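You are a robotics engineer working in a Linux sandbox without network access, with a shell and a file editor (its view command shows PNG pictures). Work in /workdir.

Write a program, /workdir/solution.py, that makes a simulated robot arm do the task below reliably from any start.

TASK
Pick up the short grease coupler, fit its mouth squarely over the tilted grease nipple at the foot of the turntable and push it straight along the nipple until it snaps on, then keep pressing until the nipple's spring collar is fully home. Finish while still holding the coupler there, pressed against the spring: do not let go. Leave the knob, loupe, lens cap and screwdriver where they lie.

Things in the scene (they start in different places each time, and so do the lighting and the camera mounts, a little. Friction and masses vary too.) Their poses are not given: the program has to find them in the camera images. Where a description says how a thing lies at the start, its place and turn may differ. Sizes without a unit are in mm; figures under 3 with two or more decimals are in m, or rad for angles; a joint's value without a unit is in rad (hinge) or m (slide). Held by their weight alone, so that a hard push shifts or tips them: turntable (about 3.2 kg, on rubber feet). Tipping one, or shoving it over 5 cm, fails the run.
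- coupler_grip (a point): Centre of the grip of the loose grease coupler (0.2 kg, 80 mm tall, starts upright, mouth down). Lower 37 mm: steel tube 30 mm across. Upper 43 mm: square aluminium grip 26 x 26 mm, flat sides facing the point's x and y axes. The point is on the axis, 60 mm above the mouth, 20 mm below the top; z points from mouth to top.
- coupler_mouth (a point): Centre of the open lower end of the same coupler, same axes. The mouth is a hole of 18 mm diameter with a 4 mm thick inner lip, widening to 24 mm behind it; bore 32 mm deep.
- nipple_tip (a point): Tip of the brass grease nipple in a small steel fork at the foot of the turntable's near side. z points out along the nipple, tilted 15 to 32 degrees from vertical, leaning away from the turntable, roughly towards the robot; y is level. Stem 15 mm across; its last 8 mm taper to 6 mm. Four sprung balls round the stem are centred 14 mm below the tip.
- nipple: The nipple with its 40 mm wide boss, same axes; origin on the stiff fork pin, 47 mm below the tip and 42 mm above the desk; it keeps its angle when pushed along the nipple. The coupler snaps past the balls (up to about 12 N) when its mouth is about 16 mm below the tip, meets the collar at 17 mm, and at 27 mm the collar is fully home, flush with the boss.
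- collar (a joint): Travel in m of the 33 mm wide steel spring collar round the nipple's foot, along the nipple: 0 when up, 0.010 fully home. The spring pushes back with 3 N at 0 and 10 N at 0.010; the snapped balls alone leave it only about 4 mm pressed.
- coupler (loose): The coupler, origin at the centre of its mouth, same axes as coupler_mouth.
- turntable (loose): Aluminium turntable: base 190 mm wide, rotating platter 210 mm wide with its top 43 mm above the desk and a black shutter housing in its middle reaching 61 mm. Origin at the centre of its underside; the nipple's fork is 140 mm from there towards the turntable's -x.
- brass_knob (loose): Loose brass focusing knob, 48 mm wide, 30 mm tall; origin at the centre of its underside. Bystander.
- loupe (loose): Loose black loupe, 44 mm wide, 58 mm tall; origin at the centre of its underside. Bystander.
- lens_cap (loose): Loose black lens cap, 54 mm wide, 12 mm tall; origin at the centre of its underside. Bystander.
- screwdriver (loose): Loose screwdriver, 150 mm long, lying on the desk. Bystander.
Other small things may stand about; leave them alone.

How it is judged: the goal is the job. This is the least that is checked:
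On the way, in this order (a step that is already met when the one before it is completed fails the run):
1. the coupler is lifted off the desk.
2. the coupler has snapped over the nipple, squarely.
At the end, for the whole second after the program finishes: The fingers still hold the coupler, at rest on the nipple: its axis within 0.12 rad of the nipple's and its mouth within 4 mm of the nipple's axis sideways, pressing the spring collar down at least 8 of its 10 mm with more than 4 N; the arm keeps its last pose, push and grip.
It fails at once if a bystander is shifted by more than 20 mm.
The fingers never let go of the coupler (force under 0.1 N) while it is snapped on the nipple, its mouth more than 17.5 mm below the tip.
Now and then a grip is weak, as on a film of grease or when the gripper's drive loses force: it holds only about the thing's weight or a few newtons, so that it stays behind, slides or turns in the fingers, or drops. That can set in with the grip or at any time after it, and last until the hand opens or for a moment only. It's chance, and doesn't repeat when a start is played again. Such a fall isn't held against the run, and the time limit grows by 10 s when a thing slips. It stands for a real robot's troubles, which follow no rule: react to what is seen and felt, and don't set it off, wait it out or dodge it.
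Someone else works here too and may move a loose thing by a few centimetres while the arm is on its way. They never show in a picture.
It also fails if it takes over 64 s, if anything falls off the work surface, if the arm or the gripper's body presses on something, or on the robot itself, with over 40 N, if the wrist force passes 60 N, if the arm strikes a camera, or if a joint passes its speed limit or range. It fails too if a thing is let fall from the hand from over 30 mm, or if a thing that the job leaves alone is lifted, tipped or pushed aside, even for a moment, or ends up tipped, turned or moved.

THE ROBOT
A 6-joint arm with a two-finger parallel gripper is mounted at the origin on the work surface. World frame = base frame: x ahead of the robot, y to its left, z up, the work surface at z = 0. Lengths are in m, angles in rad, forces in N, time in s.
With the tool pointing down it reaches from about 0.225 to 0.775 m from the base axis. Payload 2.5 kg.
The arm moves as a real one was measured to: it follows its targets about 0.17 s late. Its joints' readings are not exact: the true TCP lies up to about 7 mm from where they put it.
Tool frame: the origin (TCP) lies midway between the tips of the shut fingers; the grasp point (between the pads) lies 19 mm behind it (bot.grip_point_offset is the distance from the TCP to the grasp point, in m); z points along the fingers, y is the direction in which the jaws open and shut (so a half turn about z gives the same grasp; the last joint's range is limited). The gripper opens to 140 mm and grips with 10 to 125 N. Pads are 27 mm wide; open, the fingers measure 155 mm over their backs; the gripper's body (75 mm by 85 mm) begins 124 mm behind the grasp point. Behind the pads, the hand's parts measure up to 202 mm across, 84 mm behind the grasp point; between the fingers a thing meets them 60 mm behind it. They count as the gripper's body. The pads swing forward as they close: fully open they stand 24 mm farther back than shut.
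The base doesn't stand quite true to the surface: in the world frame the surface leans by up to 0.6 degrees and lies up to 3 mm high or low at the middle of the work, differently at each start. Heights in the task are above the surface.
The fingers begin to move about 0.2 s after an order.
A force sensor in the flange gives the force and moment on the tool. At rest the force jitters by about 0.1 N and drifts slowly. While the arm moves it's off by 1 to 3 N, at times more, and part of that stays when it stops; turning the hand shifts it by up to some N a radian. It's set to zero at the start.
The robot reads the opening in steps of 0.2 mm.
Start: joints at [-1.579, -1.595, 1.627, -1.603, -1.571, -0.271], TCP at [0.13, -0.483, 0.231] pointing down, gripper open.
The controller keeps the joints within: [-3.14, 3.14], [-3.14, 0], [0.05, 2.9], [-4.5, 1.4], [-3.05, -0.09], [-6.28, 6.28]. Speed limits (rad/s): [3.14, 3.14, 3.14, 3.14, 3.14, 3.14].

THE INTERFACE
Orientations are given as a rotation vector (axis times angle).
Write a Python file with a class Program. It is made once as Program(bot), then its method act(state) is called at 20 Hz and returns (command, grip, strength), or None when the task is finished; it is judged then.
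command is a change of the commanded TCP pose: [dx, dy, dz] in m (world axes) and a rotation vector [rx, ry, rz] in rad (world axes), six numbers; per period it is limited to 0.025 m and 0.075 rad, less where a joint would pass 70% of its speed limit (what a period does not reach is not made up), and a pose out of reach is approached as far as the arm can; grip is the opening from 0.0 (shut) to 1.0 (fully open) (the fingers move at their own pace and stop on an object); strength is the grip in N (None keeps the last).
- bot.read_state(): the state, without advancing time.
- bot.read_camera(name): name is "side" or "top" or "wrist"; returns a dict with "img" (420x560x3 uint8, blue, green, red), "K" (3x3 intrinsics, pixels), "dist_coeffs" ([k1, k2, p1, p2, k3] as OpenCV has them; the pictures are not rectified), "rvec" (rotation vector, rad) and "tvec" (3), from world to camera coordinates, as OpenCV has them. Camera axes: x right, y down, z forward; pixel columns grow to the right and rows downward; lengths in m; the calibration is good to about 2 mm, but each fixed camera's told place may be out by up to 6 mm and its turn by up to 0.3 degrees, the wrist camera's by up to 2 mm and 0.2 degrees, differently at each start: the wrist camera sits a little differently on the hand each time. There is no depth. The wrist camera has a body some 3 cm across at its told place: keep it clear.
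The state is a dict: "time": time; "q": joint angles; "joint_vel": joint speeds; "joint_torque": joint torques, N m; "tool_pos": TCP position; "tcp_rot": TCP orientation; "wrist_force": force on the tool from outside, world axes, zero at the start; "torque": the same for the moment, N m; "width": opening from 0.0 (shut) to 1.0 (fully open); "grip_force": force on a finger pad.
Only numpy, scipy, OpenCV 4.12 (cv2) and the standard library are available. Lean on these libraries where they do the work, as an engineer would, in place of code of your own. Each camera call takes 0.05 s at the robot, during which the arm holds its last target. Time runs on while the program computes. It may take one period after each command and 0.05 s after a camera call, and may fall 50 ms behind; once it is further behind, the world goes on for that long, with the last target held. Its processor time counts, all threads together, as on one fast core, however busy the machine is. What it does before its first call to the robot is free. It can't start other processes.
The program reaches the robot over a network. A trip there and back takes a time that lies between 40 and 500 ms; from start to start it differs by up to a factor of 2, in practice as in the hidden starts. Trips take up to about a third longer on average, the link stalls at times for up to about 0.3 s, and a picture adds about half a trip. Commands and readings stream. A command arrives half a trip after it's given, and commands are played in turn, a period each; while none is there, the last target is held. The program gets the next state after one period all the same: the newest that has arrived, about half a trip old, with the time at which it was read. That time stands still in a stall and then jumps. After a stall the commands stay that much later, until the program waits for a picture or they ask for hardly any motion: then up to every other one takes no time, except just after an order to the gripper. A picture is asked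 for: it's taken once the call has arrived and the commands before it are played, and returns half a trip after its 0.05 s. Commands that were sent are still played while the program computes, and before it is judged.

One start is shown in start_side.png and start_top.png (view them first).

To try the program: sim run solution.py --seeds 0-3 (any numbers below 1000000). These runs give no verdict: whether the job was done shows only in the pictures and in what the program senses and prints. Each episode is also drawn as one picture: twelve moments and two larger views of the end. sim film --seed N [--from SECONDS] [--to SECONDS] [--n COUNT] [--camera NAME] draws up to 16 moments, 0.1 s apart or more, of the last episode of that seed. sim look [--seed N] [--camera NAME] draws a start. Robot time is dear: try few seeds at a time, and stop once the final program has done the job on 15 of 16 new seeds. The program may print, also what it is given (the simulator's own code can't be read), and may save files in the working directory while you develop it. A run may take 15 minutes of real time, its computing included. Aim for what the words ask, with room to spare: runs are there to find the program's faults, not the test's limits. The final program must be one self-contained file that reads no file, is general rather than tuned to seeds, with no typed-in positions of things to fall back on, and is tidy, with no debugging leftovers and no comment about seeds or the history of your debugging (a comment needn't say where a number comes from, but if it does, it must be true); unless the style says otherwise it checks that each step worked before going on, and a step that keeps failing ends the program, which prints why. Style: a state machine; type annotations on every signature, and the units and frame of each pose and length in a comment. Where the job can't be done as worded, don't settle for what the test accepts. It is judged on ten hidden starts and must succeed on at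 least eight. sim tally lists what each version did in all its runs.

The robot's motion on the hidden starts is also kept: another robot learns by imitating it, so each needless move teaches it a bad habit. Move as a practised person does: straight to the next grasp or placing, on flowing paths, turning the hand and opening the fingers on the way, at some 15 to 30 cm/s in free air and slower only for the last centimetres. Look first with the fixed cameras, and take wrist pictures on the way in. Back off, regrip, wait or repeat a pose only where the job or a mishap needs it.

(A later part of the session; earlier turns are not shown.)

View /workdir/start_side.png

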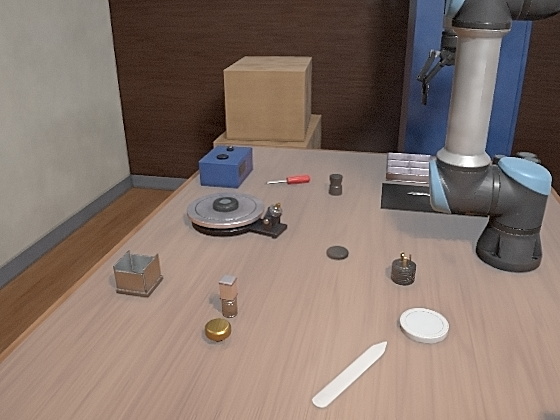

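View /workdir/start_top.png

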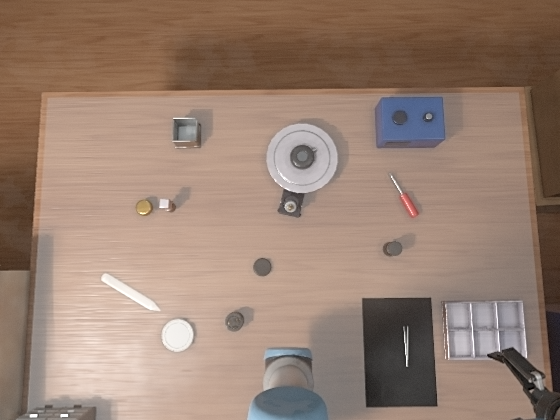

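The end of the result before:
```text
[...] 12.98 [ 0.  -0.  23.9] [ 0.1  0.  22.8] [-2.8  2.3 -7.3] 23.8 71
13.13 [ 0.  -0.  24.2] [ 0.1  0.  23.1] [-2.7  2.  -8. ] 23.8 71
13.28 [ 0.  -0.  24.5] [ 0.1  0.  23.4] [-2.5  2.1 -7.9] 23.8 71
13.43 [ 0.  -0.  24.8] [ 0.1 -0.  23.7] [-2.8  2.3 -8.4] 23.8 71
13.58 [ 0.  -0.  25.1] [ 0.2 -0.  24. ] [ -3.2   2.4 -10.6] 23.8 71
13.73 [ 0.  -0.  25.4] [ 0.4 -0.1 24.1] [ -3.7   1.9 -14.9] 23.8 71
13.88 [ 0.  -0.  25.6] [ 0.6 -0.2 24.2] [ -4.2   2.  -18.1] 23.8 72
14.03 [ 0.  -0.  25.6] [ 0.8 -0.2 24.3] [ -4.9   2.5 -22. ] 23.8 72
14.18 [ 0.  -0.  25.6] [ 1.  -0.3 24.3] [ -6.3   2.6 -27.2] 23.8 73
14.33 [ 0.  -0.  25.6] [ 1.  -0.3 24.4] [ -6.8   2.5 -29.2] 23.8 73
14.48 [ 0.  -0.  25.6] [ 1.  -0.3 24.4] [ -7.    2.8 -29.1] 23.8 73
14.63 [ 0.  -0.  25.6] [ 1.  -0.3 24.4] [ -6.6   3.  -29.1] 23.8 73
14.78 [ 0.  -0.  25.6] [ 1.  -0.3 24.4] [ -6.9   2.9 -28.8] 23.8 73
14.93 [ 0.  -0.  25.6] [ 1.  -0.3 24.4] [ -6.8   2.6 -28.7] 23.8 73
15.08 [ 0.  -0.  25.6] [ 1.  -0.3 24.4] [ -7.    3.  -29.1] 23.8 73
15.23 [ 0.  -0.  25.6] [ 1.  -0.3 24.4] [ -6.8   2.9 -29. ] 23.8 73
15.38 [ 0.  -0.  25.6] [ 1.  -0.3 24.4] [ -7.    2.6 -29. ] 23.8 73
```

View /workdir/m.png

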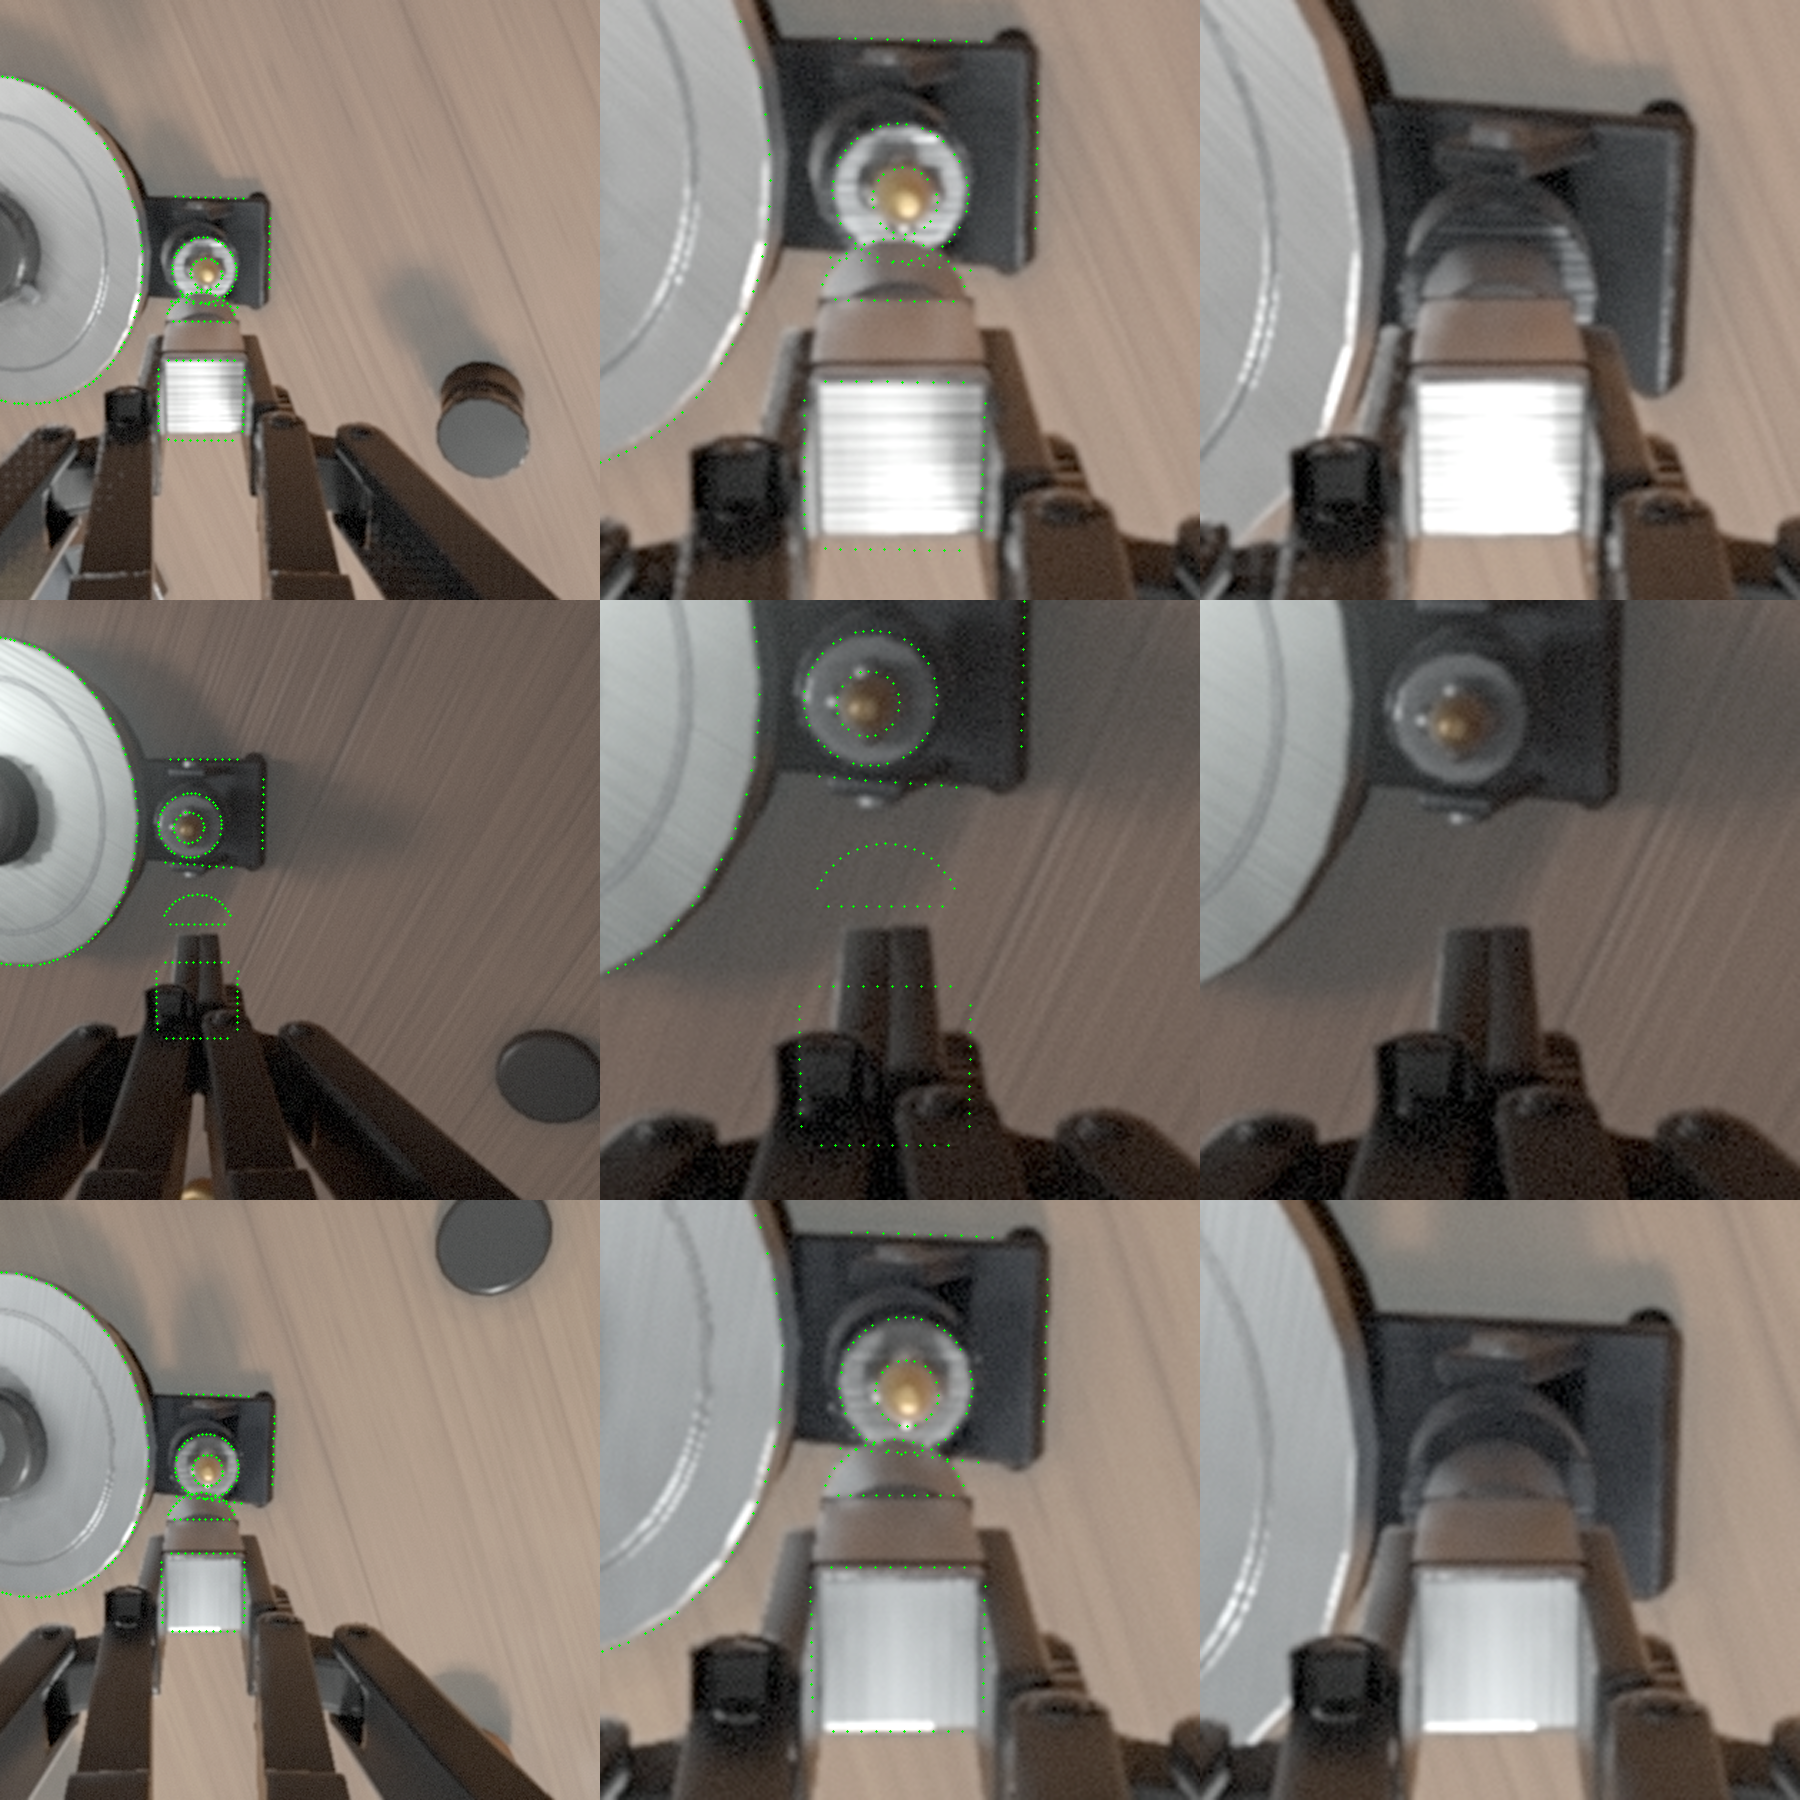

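```bash
cd /workdir; sim film --seed 1 --from 4.5 --to 7.5 --n 12; python3 -c "
import pickle,numpy as np
P,L,d=pickle.load(open('data/r69258.pkl','rb'))
for st,p,s in L[70:135]: print(s,'%.2f'%st['time'],p.round(4),st['tool_pos'].round(4),st['wrist_force'].round(1),'%.1f %.0f'%(st['width']*140,st['grip_force']))
"; cp $(ls -t pics/* | head -1) m.png
```

View /workdir/m.png

```text
picture: /workdir/pics/part_0_1.png
GRASP 4.54 [0.569  0.2752 0.1097] [0.5646 0.2739 0.1117] [-0.2  0.2 -0.2] 95.1 0
GRASP 4.59 [0.5712 0.2743 0.1067] [0.5652 0.275  0.1108] [-0.4 -0.1 -0.2] 95.1 0
GRASP 4.64 [0.5721 0.2739 0.1013] [0.5656 0.2757 0.1104] [-0.3 -0.3  0.3] 95.1 0
GRASP 4.69 [0.5726 0.2737 0.0944] [0.5659 0.276  0.1102] [-0.7 -0.4  0. ] 95.1 0
GRASP 4.74 [0.5727 0.2736 0.0872] [0.5664 0.276  0.1101] [-0.4 -0.3  0.2] 95.1 0
GRASP 4.79 [0.5728 0.2736 0.0801] [0.5674 0.2757 0.1099] [-0.9 -0.   0.8] 95.1 0
GRASP 4.84 [0.5729 0.2736 0.0734] [0.5688 0.2753 0.1088] [-0.2 -0.2  0.9] 89.1 0
GRASP 4.89 [0.5729 0.2736 0.0674] [0.5702 0.2748 0.1063] [-0.3 -0.1  0.9] 76.8 0
GRASP 4.94 [0.5729 0.2736 0.0623] [0.5713 0.2744 0.1021] [ 0.2 -0.2  1. ] 64.3 0
GRASP 4.99 [0.5729 0.2736 0.0579] [0.572  0.2741 0.0967] [-0.7 -0.7  1.1] 53.2 0
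GRASP 5.04 [0.5729 0.2736 0.0543] [0.5724 0.2739 0.0905] [-0.9  0.1  0.7] 52.0 0
GRASP 5.09 [0.5729 0.2736 0.0516] [0.5727 0.2738 0.084 ] [-0.7 -0.2  0.6] 52.0 0
GRASP 5.14 [0.5729 0.2736 0.0496] [0.5728 0.2737 0.0777] [-0.1 -0.5  0.4] 52.0 0
GRASP 5.19 [0.5729 0.2736 0.0486] [0.5729 0.2736 0.0717] [-0.5 -0.5  0.6] 52.0 0
GRASP 5.24 [0.5729 0.2736 0.048 ] [0.5729 0.2736 0.0663] [-0.8  0.2 -0.6] 52.0 0
GRASP 5.29 [0.5729 0.2736 0.048 ] [0.5728 0.2736 0.0616] [-1.1 -0.7 -0.2] 52.0 0
GRASP 5.34 [0.5729 0.2736 0.048 ] [0.5728 0.2736 0.0576] [-0.8 -0.6 -0.2] 52.0 0
GRASP 5.39 [0.5729 0.2736 0.048 ] [0.5728 0.2735 0.0544] [-0.9 -0.4 -0.6] 52.0 0
GRASP 5.44 [0.5729 0.2736 0.048 ] [0.5728 0.2735 0.0521] [-0.4 -0.5  0.1] 52.0 0
GRASP 5.49 [0.5729 0.2736 0.048 ] [0.5728 0.2735 0.0504] [-0.3 -0.3 -0.4] 52.0 0
GRASP 5.54 [0.5729 0.2736 0.048 ] [0.5728 0.2735 0.0493] [-0.1 -0.   0.3] 52.0 0
GRASP 5.59 [0.5729 0.2736 0.048 ] [0.5728 0.2735 0.0487] [-0.5 -0.1  0. ] 52.0 0
GRASP 5.64 [0.5729 0.2736 0.048 ] [0.5729 0.2735 0.0484] [-0.6 -0.2 -0.2] 47.9 0
GRASP 5.69 [0.5729 0.2736 0.048 ] [0.5729 0.2736 0.0482] [-0.8 -0.4  0.2] 35.9 0
CARRY 5.74 [0.5729 0.2736 0.0493] [0.5729 0.2736 0.0481] [-3.   0.2 17. ] 24.3 52
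CARRY 5.79 [0.5729 0.2736 0.0514] [0.5731 0.2736 0.0484] [-1.3 -0.6  3. ] 23.9 70
CARRY 5.84 [0.5729 0.2736 0.0555] [0.5731 0.2737 0.0484] [-0.8 -0.6  4. ] 23.9 70
CARRY 5.89 [0.5729 0.2735 0.0614] [0.5731 0.2736 0.0484] [-1.4 -0.3  3.9] 23.9 70
CARRY 5.94 [0.5729 0.2734 0.0689] [0.5731 0.2736 0.0484] [-0.6 -0.2  1.9] 23.9 70
CARRY 5.99 [0.5728 0.273  0.0781] [0.5729 0.2736 0.0486] [-1.4 -0.5 -2.2] 23.9 70
CARRY 6.04 [0.5727 0.2722 0.0889] [0.5727 0.2735 0.0494] [-0.5 -0.7 -1.6] 25.7 13
CARRY 6.09 [0.5725 0.2703 0.1013] [0.5726 0.2735 0.0515] [-0.6  0.  -1.6] 25.8 8
CARRY 6.14 [0.5721 0.2666 0.1149] [0.5726 0.2735 0.055 ] [-0.8  0.  -1.6] 25.8 7
CARRY 6.19 [0.5715 0.2604 0.1282] [0.5727 0.2734 0.0599] [-0.6  0.3 -1.9] 25.7 6
CARRY 6.24 [0.5705 0.2517 0.1399] [0.5727 0.2733 0.0665] [-0.7  0.2 -1.1] 25.7 5
CARRY 6.29 [0.5694 0.2409 0.1498] [0.5727 0.2728 0.0747] [-0.3  0.1 -1.6] 25.7 4
CARRY 6.34 [0.568  0.2287 0.1578] [0.5727 0.2719 0.0845] [-1.3  0.4 -2.1] 25.5 5
CARRY 6.39 [0.5666 0.2156 0.1642] [0.5727 0.27   0.0957] [-0.7  1.3 -0.7] 6.0 0
CARRY 6.44 [0.5651 0.202  0.1694] [0.5725 0.2665 0.1078] [ 0.3  1.2 -0.2] 0.2 0
CARRY 6.49 [0.5636 0.188  0.1735] [0.5721 0.2612 0.1201] [-0.1  0.6 -0.4] 0.0 0
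CARRY 6.54 [0.5621 0.1738 0.1768] [0.5713 0.2538 0.1315] [-0.6  1.6  0.4] 0.0 0
CARRY 6.59 [0.5605 0.1595 0.1794] [0.5705 0.2446 0.1419] [-0.5  0.7  0.5] 0.0 0
CARRY 6.64 [0.559  0.1451 0.1815] [0.5694 0.2338 0.1509] [-0.7  0.4  0.8] 0.0 0
CARRY 6.69 [0.5574 0.1306 0.1831] [0.5681 0.2218 0.1584] [-1.1 -0.3  1.7] 0.0 0
CARRY 6.74 [0.5558 0.116  0.1843] [0.5668 0.2089 0.1646] [-0.4 -0.5  1.4] 0.0 0
CARRY 6.79 [0.5542 0.1015 0.1851] [0.5653 0.1955 0.1696] [-0.7  0.3 -0.4] 0.0 0
CARRY 6.84 [0.5527 0.087  0.1856] [0.5638 0.1817 0.1737] [-0.7  0.8 -0.8] 0.0 0
CARRY 6.89 [0.5512 0.0733 0.1857] [0.5623 0.1676 0.177 ] [-0.5 -0.5  0.2] 0.0 0
CARRY 6.94 [0.5498 0.0605 0.1856] [0.5607 0.1534 0.1796] [-1.   0.8  0.7] 0.0 0
CARRY 6.99 [0.5485 0.0484 0.1853] [0.5592 0.139  0.1816] [-0.6  0.1  0.2] 0.0 0
CARRY 7.04 [0.5473 0.0372 0.1848] [0.5576 0.1245 0.1832] [-0.1  0.6  0.2] 0.0 0
CARRY 7.09 [0.5461 0.0268 0.1841] [0.556  0.1101 0.1843] [-0.7  0.4  0.4] 0.0 0
CARRY 7.14 [0.5451 0.0173 0.1833] [0.5544 0.0959 0.1849] [-0.7  0.7  0.5] 0.0 0
CARRY 7.19 [0.5441 0.0086 0.1825] [0.5528 0.0822 0.1853] [-1.2  0.2  0.2] 0.0 0
CARRY 7.24 [0.5433 0.0008 0.1815] [0.5513 0.0691 0.1853] [-0.9 -0.7 -0.5] 0.0 0
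CARRY 7.29 [ 0.5425 -0.0062  0.1806] [0.5499 0.0568 0.1852] [-0.6 -1.4  0.2] 0.0 0
CARRY 7.34 [ 0.5419 -0.0124  0.1796] [0.5486 0.0451 0.1848] [-1.4 -0.3  0.4] 0.0 0
CARRY 7.39 [ 0.5413 -0.0177  0.1786] [0.5473 0.0343 0.1842] [-1.2 -0.9  0.1] 0.0 0
CARRY 7.44 [ 0.5408 -0.0221  0.1777] [0.5462 0.0244 0.1835] [-1.1 -0.   1. ] 0.0 0
CARRY 7.49 [ 0.5404 -0.0258  0.1768] [0.5451 0.0152 0.1827] [-0.7 -0.5  0.8] 0.0 0
CARRY 7.54 [ 0.5401 -0.0286  0.1761] [0.5441 0.0069 0.1819] [-1.4 -0.4  0.4] 0.0 0
CARRY 7.59 [ 0.5399 -0.0305  0.1755] [ 0.5433 -0.0006  0.1809] [-1.  -0.5 -0.1] 0.0 0
CARRY 7.64 [ 0.5398 -0.0315  0.1752] [ 0.5425 -0.0073  0.18  ] [-1.3 -0.7  0.5] 0.0 0
CARRY 7.69 [ 0.5397 -0.0322  0.175 ] [ 0.5418 -0.0131  0.1791] [-1.1 -0.8  0.1] 0.0 0
AIM 7.74 [ 0.5397 -0.0322  0.175 ] [ 0.5413 -0.0181  0.1782] [-0.9 -0.8  1.2] 0.0 0
```

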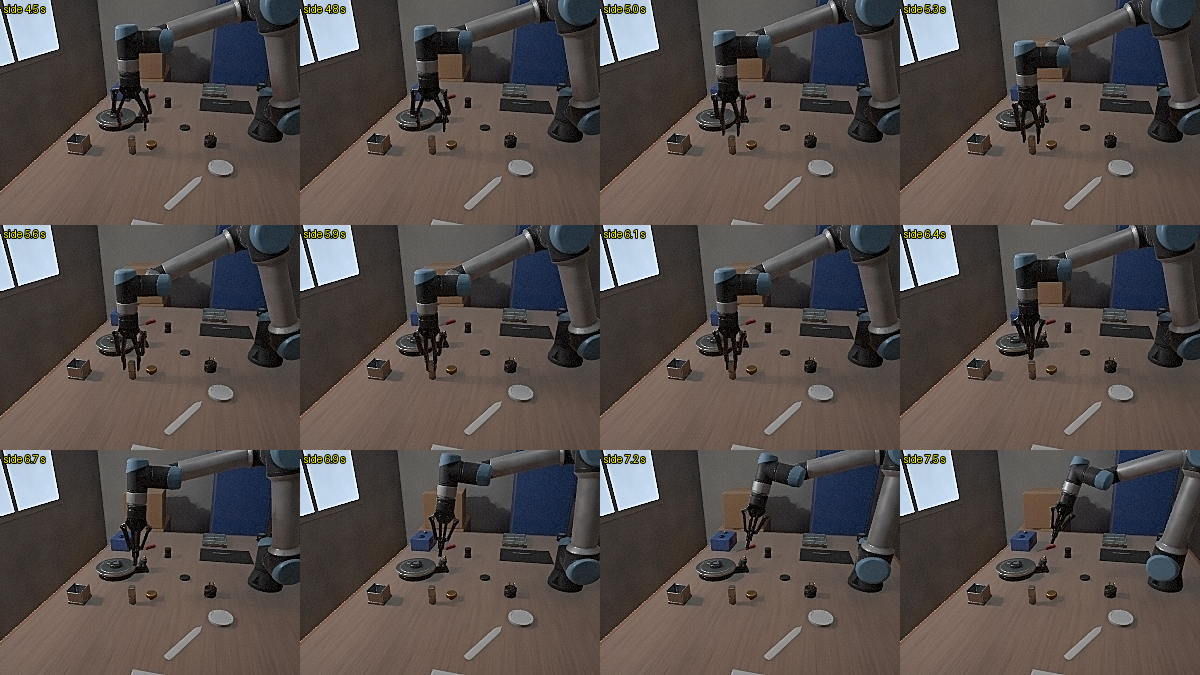

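```bash
cd /workdir; cat > dev/drop.py <<'E'

_B2=Program
class Program(_B2):
    def carry(s):
        g=super().carry()
        for i,c in enumerate(g):
            yield c
            if i==13: s.opening=.14
            if i==17: break
        yield from s.wait_for(lambda:False,.5)
        yield from s.glide(Pose(np.append(s.target.pos[:2],.2),pointing_down(heading(s.target.axis(0)))))
        yield from s.wait_for(lambda:False,.3)
        s.look('wrist');s.look('top')
        yield from s.glide(Pose(np.append(s.target.pos[:2],.12),pointing_down(1+heading(s.target.axis(0)))))
        s.look('wrist')
        yield from s.glide(Pose(np.array([.2,-.45,.23]),pointing_down(-1.3)))
        s.look('top')
        return State.DONE
E
cat dev/vision.py dev/ctl.py dev/tail.py dev/drop.py > dev/run.py; sim run dev/run.py --seeds 3-6 | tee out.txt | grep -E "seed|KEY|peaks"; mkdir -p data/drop; for k in $(grep KEY out.txt | awk '{print $2}'); do mv data/r$k.pkl data/drop; done; python3 -c "
import pickle,glob
from dev.draw import *
Z=[]
for f in sorted(glob.glob('data/drop/*')):
    P,L,d=pickle.load(open(f,'rb'));Z+=[P[i]['img'] for i in (4,6,7)]
mont(Z,3)"
```

View /workdir/m.png

```text
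seed 3: ran (16.52 s, 0.17 s of it while the program computed)
  peaks (forces smoothed over 0.04 s; joint_speed as a share of its limit): {'wrist_N': 6.37, 'joint_speed': 0.42}; upsets: ['coupler was moved 25 mm at 4.0 s']
    KEY 49900
seed 4: ran (13.76 s, 0.14 s of it while the program computed)
  peaks (forces smoothed over 0.04 s; joint_speed as a share of its limit): {'wrist_N': 6.82, 'joint_speed': 0.39}
    KEY 46743
seed 5: ran (15.32 s, 0.17 s of it while the program computed)
  peaks (forces smoothed over 0.04 s; joint_speed as a share of its limit): {'wrist_N': 7.43, 'joint_speed': 0.47}
    KEY 22556
seed 6: ran (16.22 s, 0.22 s of it while the program computed)
  peaks (forces smoothed over 0.04 s; joint_speed as a share of its limit): {'wrist_N': 6.24, 'joint_speed': 0.39}
    KEY 17057
seed 3 drawn, picture: /workdir/pics/film_11_3.png
seed 4 drawn, picture: /workdir/pics/film_11_4.png
seed 5 drawn, picture: /workdir/pics/film_11_5.png
seed 6 drawn, picture: /workdir/pics/film_11_6.png
```

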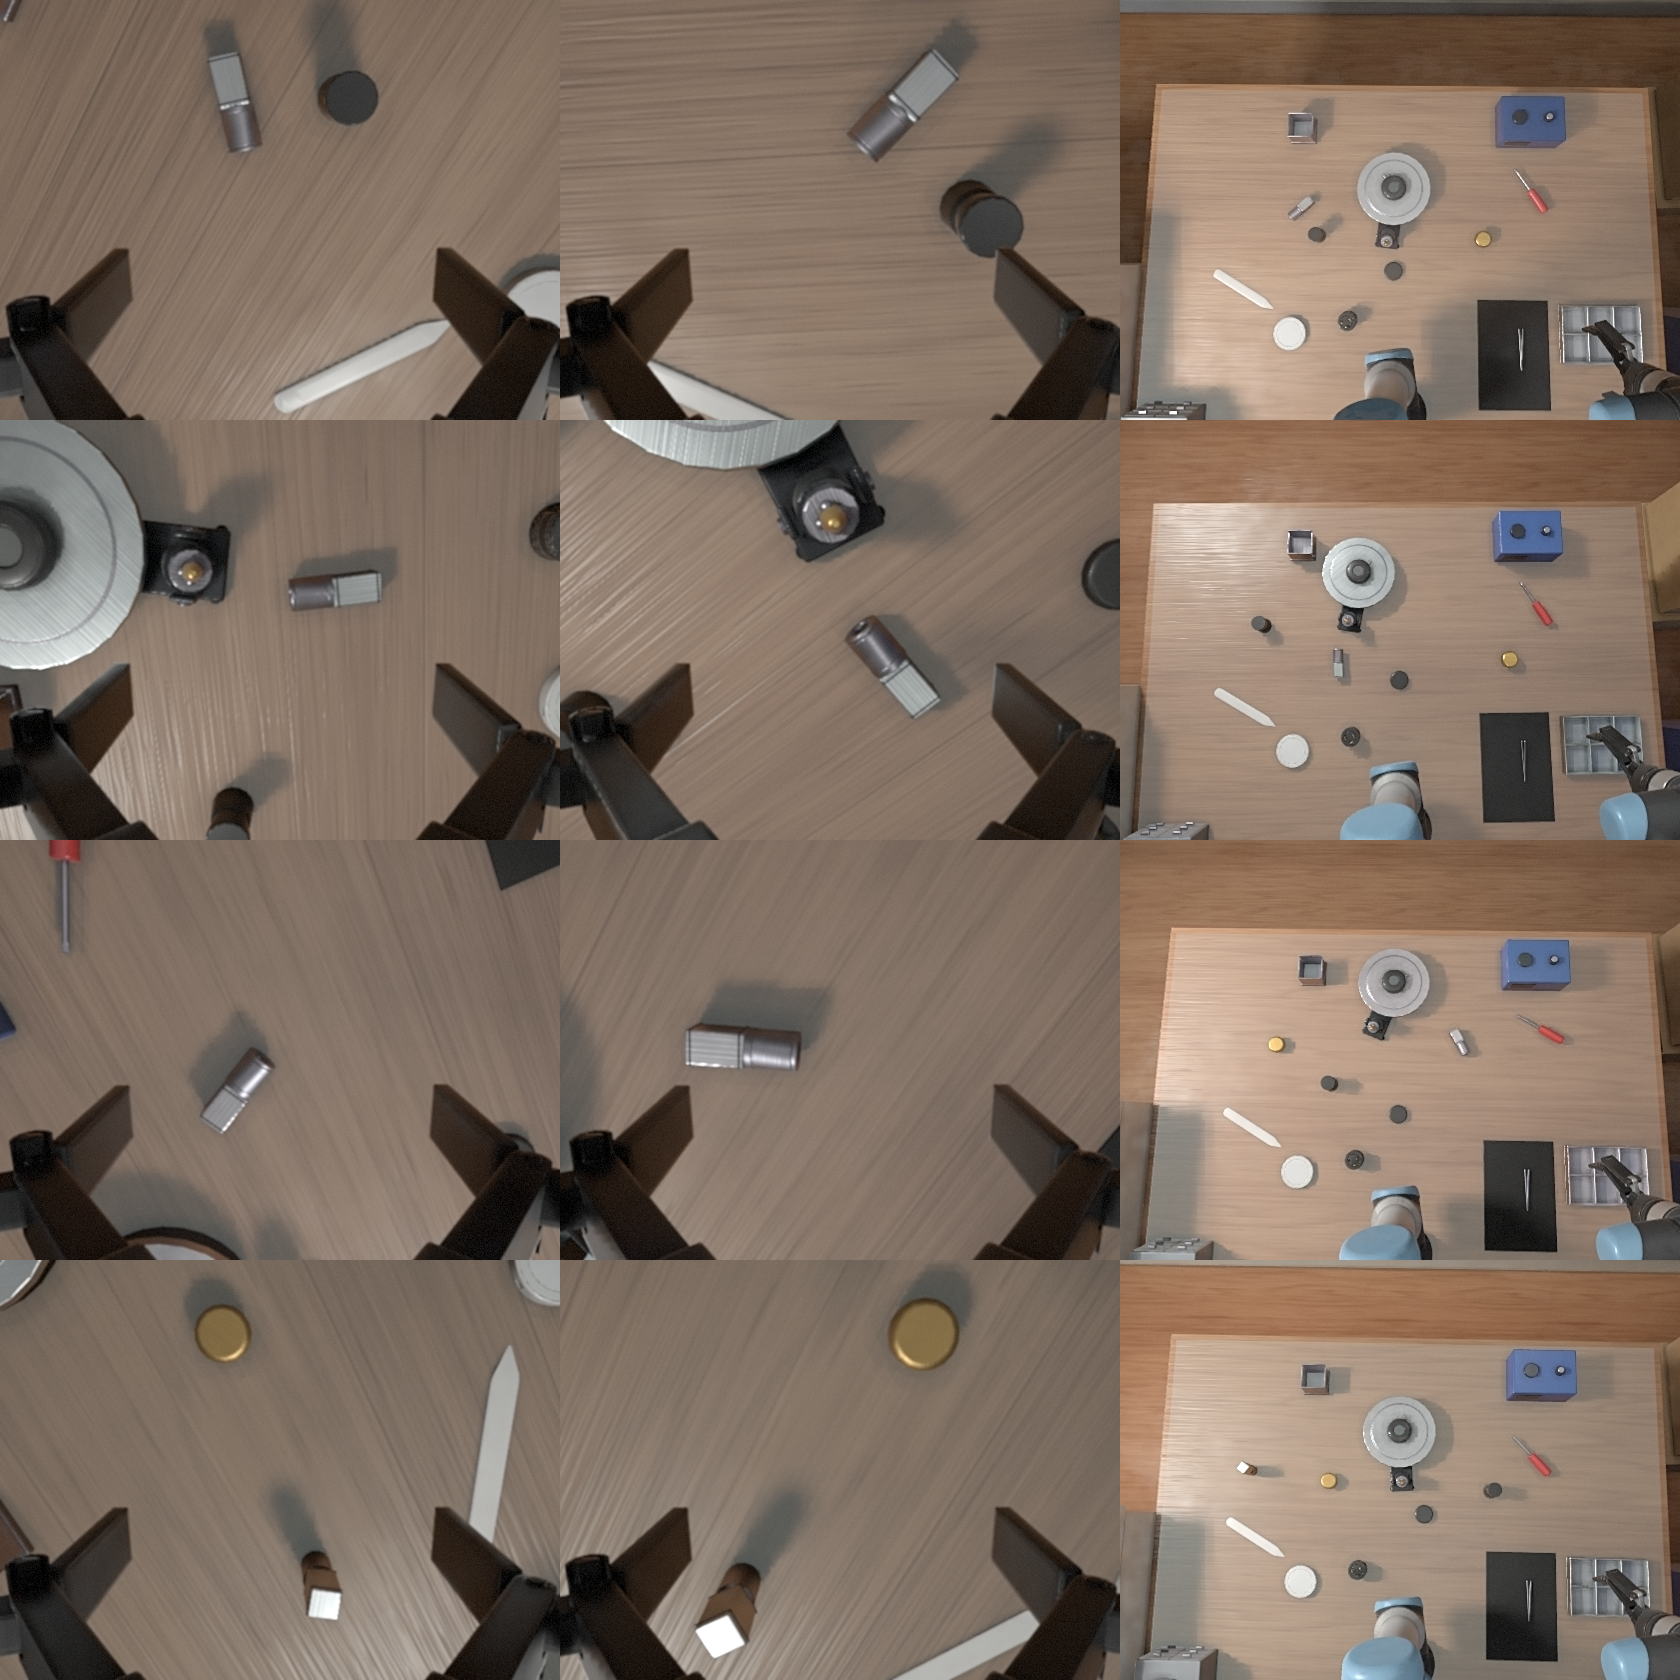

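```bash
cd /workdir; ls dev data data/drop; python3 -c "
import pickle,numpy as np
P,L,d=pickle.load(open('data/drop/r49900.pkl','rb'))
print(d['coupler'],[(p['phase'],p['state']['time']) for p in P])
for st,p,s in L[52:135:2]: print(s,'%.2f'%st['time'],p.round(4),st['tool_pos'].round(4),st['wrist_force'].round(1),'%.1f %.0f'%(st['width']*140,st['grip_force']))
P,L,d=pickle.load(open('data/r29526.pkl','rb'))
print(d['coupler'],[(p['phase'],p['state']['time']) for p in P])
for st,p,s in L[34:44]: print(s,'%.2f'%st['time'],p.round(4),st['tool_pos'].round(4))
from scipy.spatial.transform import Rotation as R
c=P[3];r=R.from_rotvec(np.ravel(c['rvec'])).inv();print('tcp at pic',r.apply(d['mount'][0]-np.ravel(c['tvec'])))
"
```

```text
data:
drop
p1.pkl
r29526.pkl
r48827.pkl
r69258.pkl
s1799188103.437.pkl
s1799188103.629.pkl
s1799188103.691.pkl

data/drop:
r17057.pkl
r22556.pkl
r46743.pkl
r49900.pkl

dev:
cm.py
ctl.py
draw.py
drop.py
force.py
probe0.py
probe1.py
run.py
show.py
t1.py
t2.py
tail.py
vision.py
[0.53244894 0.475036   0.94138032] [('SURVEY', 0.1917), ('SURVEY', 0.4583), ('SURVEY', 0.725), ('GRASP', 5.0667), ('CARRY', 8.9833), ('CARRY', 9.2417), ('CARRY', 10.8083), ('CARRY', 14.625), ('CARRY', 14.8917), ('CARRY', 15.1583)]
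REACH 3.50 [0.4245 0.1767 0.1846] [0.3835 0.0818 0.1969] [-0.3 -1.4 -0.4] 95.1 0
REACH 3.60 [0.4366 0.2036 0.1806] [0.3955 0.1088 0.1938] [-0.4 -0.9 -0. ] 95.1 0
REACH 3.69 [0.4486 0.2305 0.1761] [0.4066 0.1336 0.1908] [ 0.4 -0.5  0. ] 95.1 0
REACH 3.80 [0.4605 0.2573 0.1713] [0.4196 0.1629 0.1869] [ 0.7 -0.3 -0.4] 95.1 0
REACH 3.90 [0.4725 0.284  0.1659] [0.4316 0.1898 0.183 ] [ 0.5 -1.1  0. ] 95.1 0
REACH 4.00 [0.4844 0.3106 0.16  ] [0.4436 0.2168 0.1788] [ 0.6 -1.7  0.3] 95.1 0
REACH 4.10 [0.4962 0.3371 0.1533] [0.4556 0.2437 0.1741] [ 0.4 -1.2  0. ] 95.1 0
REACH 4.20 [0.5075 0.3623 0.146 ] [0.4675 0.2705 0.169 ] [ 1.6 -1.1 -0.3] 95.1 0
REACH 4.30 [0.5173 0.3843 0.1387] [0.4794 0.2972 0.1634] [ 0.9 -1.2  0.2] 95.1 0
REACH 4.40 [0.5256 0.4029 0.1314] [0.4913 0.3238 0.157 ] [ 0.8 -1.1  0.3] 95.1 0
REACH 4.50 [0.5325 0.4183 0.1244] [0.5026 0.3493 0.15  ] [ 0.  -0.7 -0.4] 95.1 0
REACH 4.60 [0.5379 0.4305 0.1179] [0.5128 0.3726 0.1427] [ 0.5 -0.6  0.2] 95.1 0
REACH 4.70 [0.542  0.4396 0.1123] [0.5216 0.3928 0.1353] [ 0.6 -0.3  0.7] 95.1 0
GRASP 4.80 [0.5432 0.4437 0.11  ] [0.529  0.4098 0.1281] [ 0.4 -0.6 -1.3] 95.1 0
GRASP 5.17 [0.5412 0.4497 0.11  ] [0.5428 0.4416 0.1106] [ 0.4 -0.9 -0.9] 95.1 0
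GRASP 5.27 [0.5372 0.4614 0.1091] [0.5432 0.4426 0.1102] [ 0.5 -1.1 -0.7] 95.1 0
GRASP 5.37 [0.5336 0.4717 0.1009] [0.5431 0.4437 0.11  ] [ 0.7 -1.5 -0.1] 95.1 0
GRASP 5.47 [0.5327 0.4743 0.087 ] [0.5418 0.4481 0.11  ] [ 0.5 -1.7 -0.6] 83.1 0
GRASP 5.57 [0.5325 0.4749 0.0732] [0.5389 0.457  0.109 ] [ 0.9 -1.2  0.5] 58.1 0
GRASP 5.67 [0.5325 0.475  0.0622] [0.5357 0.4665 0.1034] [-0.1 -0.6  1.3] 52.0 0
GRASP 5.77 [0.5324 0.475  0.0543] [0.5338 0.4718 0.0924] [-0.  -0.6  0.6] 52.0 0
GRASP 5.87 [0.5324 0.475  0.0496] [0.5329 0.474  0.0796] [ 0.4 -0.3 -0.3] 52.0 0
GRASP 5.97 [0.5324 0.475  0.048 ] [0.5326 0.4747 0.0679] [ 0.4 -0.4 -0.1] 52.0 0
GRASP 6.07 [0.5324 0.475  0.048 ] [0.5324 0.4749 0.0588] [ 0.1 -1.3 -0.4] 52.0 0
GRASP 6.17 [0.5324 0.475  0.048 ] [0.5324 0.475  0.0527] [ 0.3 -1.1 -0.2] 52.0 0
GRASP 6.27 [0.5324 0.475  0.048 ] [0.5324 0.475  0.0496] [ 0.3 -0.9 -0.4] 52.0 0
GRASP 6.37 [0.5324 0.475  0.048 ] [0.5324 0.475  0.0485] [ 0.3 -1.1 -0.3] 51.1 0
GRASP 6.47 [0.5324 0.475  0.048 ] [0.5326 0.475  0.0482] [ 1.9 -2.4  1.4] 27.5 0
CARRY 6.57 [0.5324 0.475  0.0515] [0.5327 0.4752 0.0485] [ 0.2 -0.4  4.1] 23.8 71
CARRY 6.67 [0.5324 0.475  0.0618] [0.5327 0.4752 0.0485] [ 0.8 -0.9  4.4] 23.8 71
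CARRY 6.77 [0.5323 0.4742 0.0791] [0.5325 0.475  0.0485] [ 0.8 -0.9 -1.4] 25.7 14
CARRY 6.87 [0.5315 0.4699 0.1028] [0.5323 0.4749 0.0508] [ 0.6 -1.1 -2.1] 25.7 9
CARRY 6.97 [0.5288 0.456  0.1284] [0.5323 0.4747 0.0584] [ 0.8 -0.7 -2.1] 25.7 7
CARRY 7.07 [0.5245 0.4333 0.147 ] [0.5322 0.4742 0.0725] [ 0.2 -0.9 -1.5] 25.7 5
CARRY 7.17 [0.5195 0.4067 0.1594] [0.5317 0.4707 0.0929] [ 0.4 -0.4 -1.6] 10.8 0
CARRY 7.27 [0.5142 0.3787 0.1679] [0.53   0.4603 0.1165] [ 0.7  0.3 -0.5] 0.0 0
CARRY 7.36 [0.5088 0.35   0.174 ] [0.5271 0.4437 0.1356] [ 0.4 -0.1 -0.1] 0.0 0
CARRY 7.47 [0.5088 0.35   0.174 ] [0.5224 0.418  0.1525] [1.  0.1 0.5] 0.0 0
CARRY 7.57 [0.5088 0.35   0.174 ] [0.5175 0.3913 0.1634] [ 0.9 -0.7 -0.4] 0.9 0
CARRY 7.67 [0.5088 0.35   0.174 ] [0.5126 0.3665 0.1705] [-0.8 -3.3  0.8] 24.5 0
CARRY 7.77 [0.5088 0.35   0.174 ] [0.5101 0.3553 0.1733] [-0.1 -1.8 -0.1] 49.4 0
CARRY 7.87 [0.5088 0.35   0.174 ] [0.5092 0.3516 0.1739] [ 0.3 -1.3  0.1] 74.4 0
[ 0.54010366 -0.19674779  1.32786969] [('SURVEY', 0.2583), ('SURVEY', 0.6083), ('SURVEY', 0.9667), ('GRASP', 3.6917), ('AIM', 7.3), ('PUSH', 15.7417), ('PUSH', 16.1)]
REACH 2.83 [ 0.4832 -0.2216  0.1526] [ 0.3947 -0.2882  0.1903]
REACH 2.88 [ 0.4911 -0.2157  0.1473] [ 0.4062 -0.2796  0.1867]
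REACH 2.93 [ 0.4983 -0.2104  0.1419] [ 0.4177 -0.2711  0.1828]
REACH 2.98 [ 0.5046 -0.2057  0.1366] [ 0.4291 -0.2627  0.1786]
REACH 3.03 [ 0.5102 -0.2016  0.1315] [ 0.4403 -0.2544  0.1741]
REACH 3.08 [ 0.515  -0.198   0.1265] [ 0.4511 -0.2464  0.1694]
REACH 3.13 [ 0.5191 -0.195   0.1218] [ 0.4613 -0.2388  0.1644]
REACH 3.18 [ 0.5225 -0.1925  0.1174] [ 0.4708 -0.2316  0.1593]
REACH 3.23 [ 0.5253 -0.1904  0.1134] [ 0.4797 -0.225   0.1541]
REACH 3.28 [ 0.5275 -0.1888  0.11  ] [ 0.4878 -0.2189  0.1489]
tcp at pic [ 0.5174767  -0.19641294  0.1228029 ]
```

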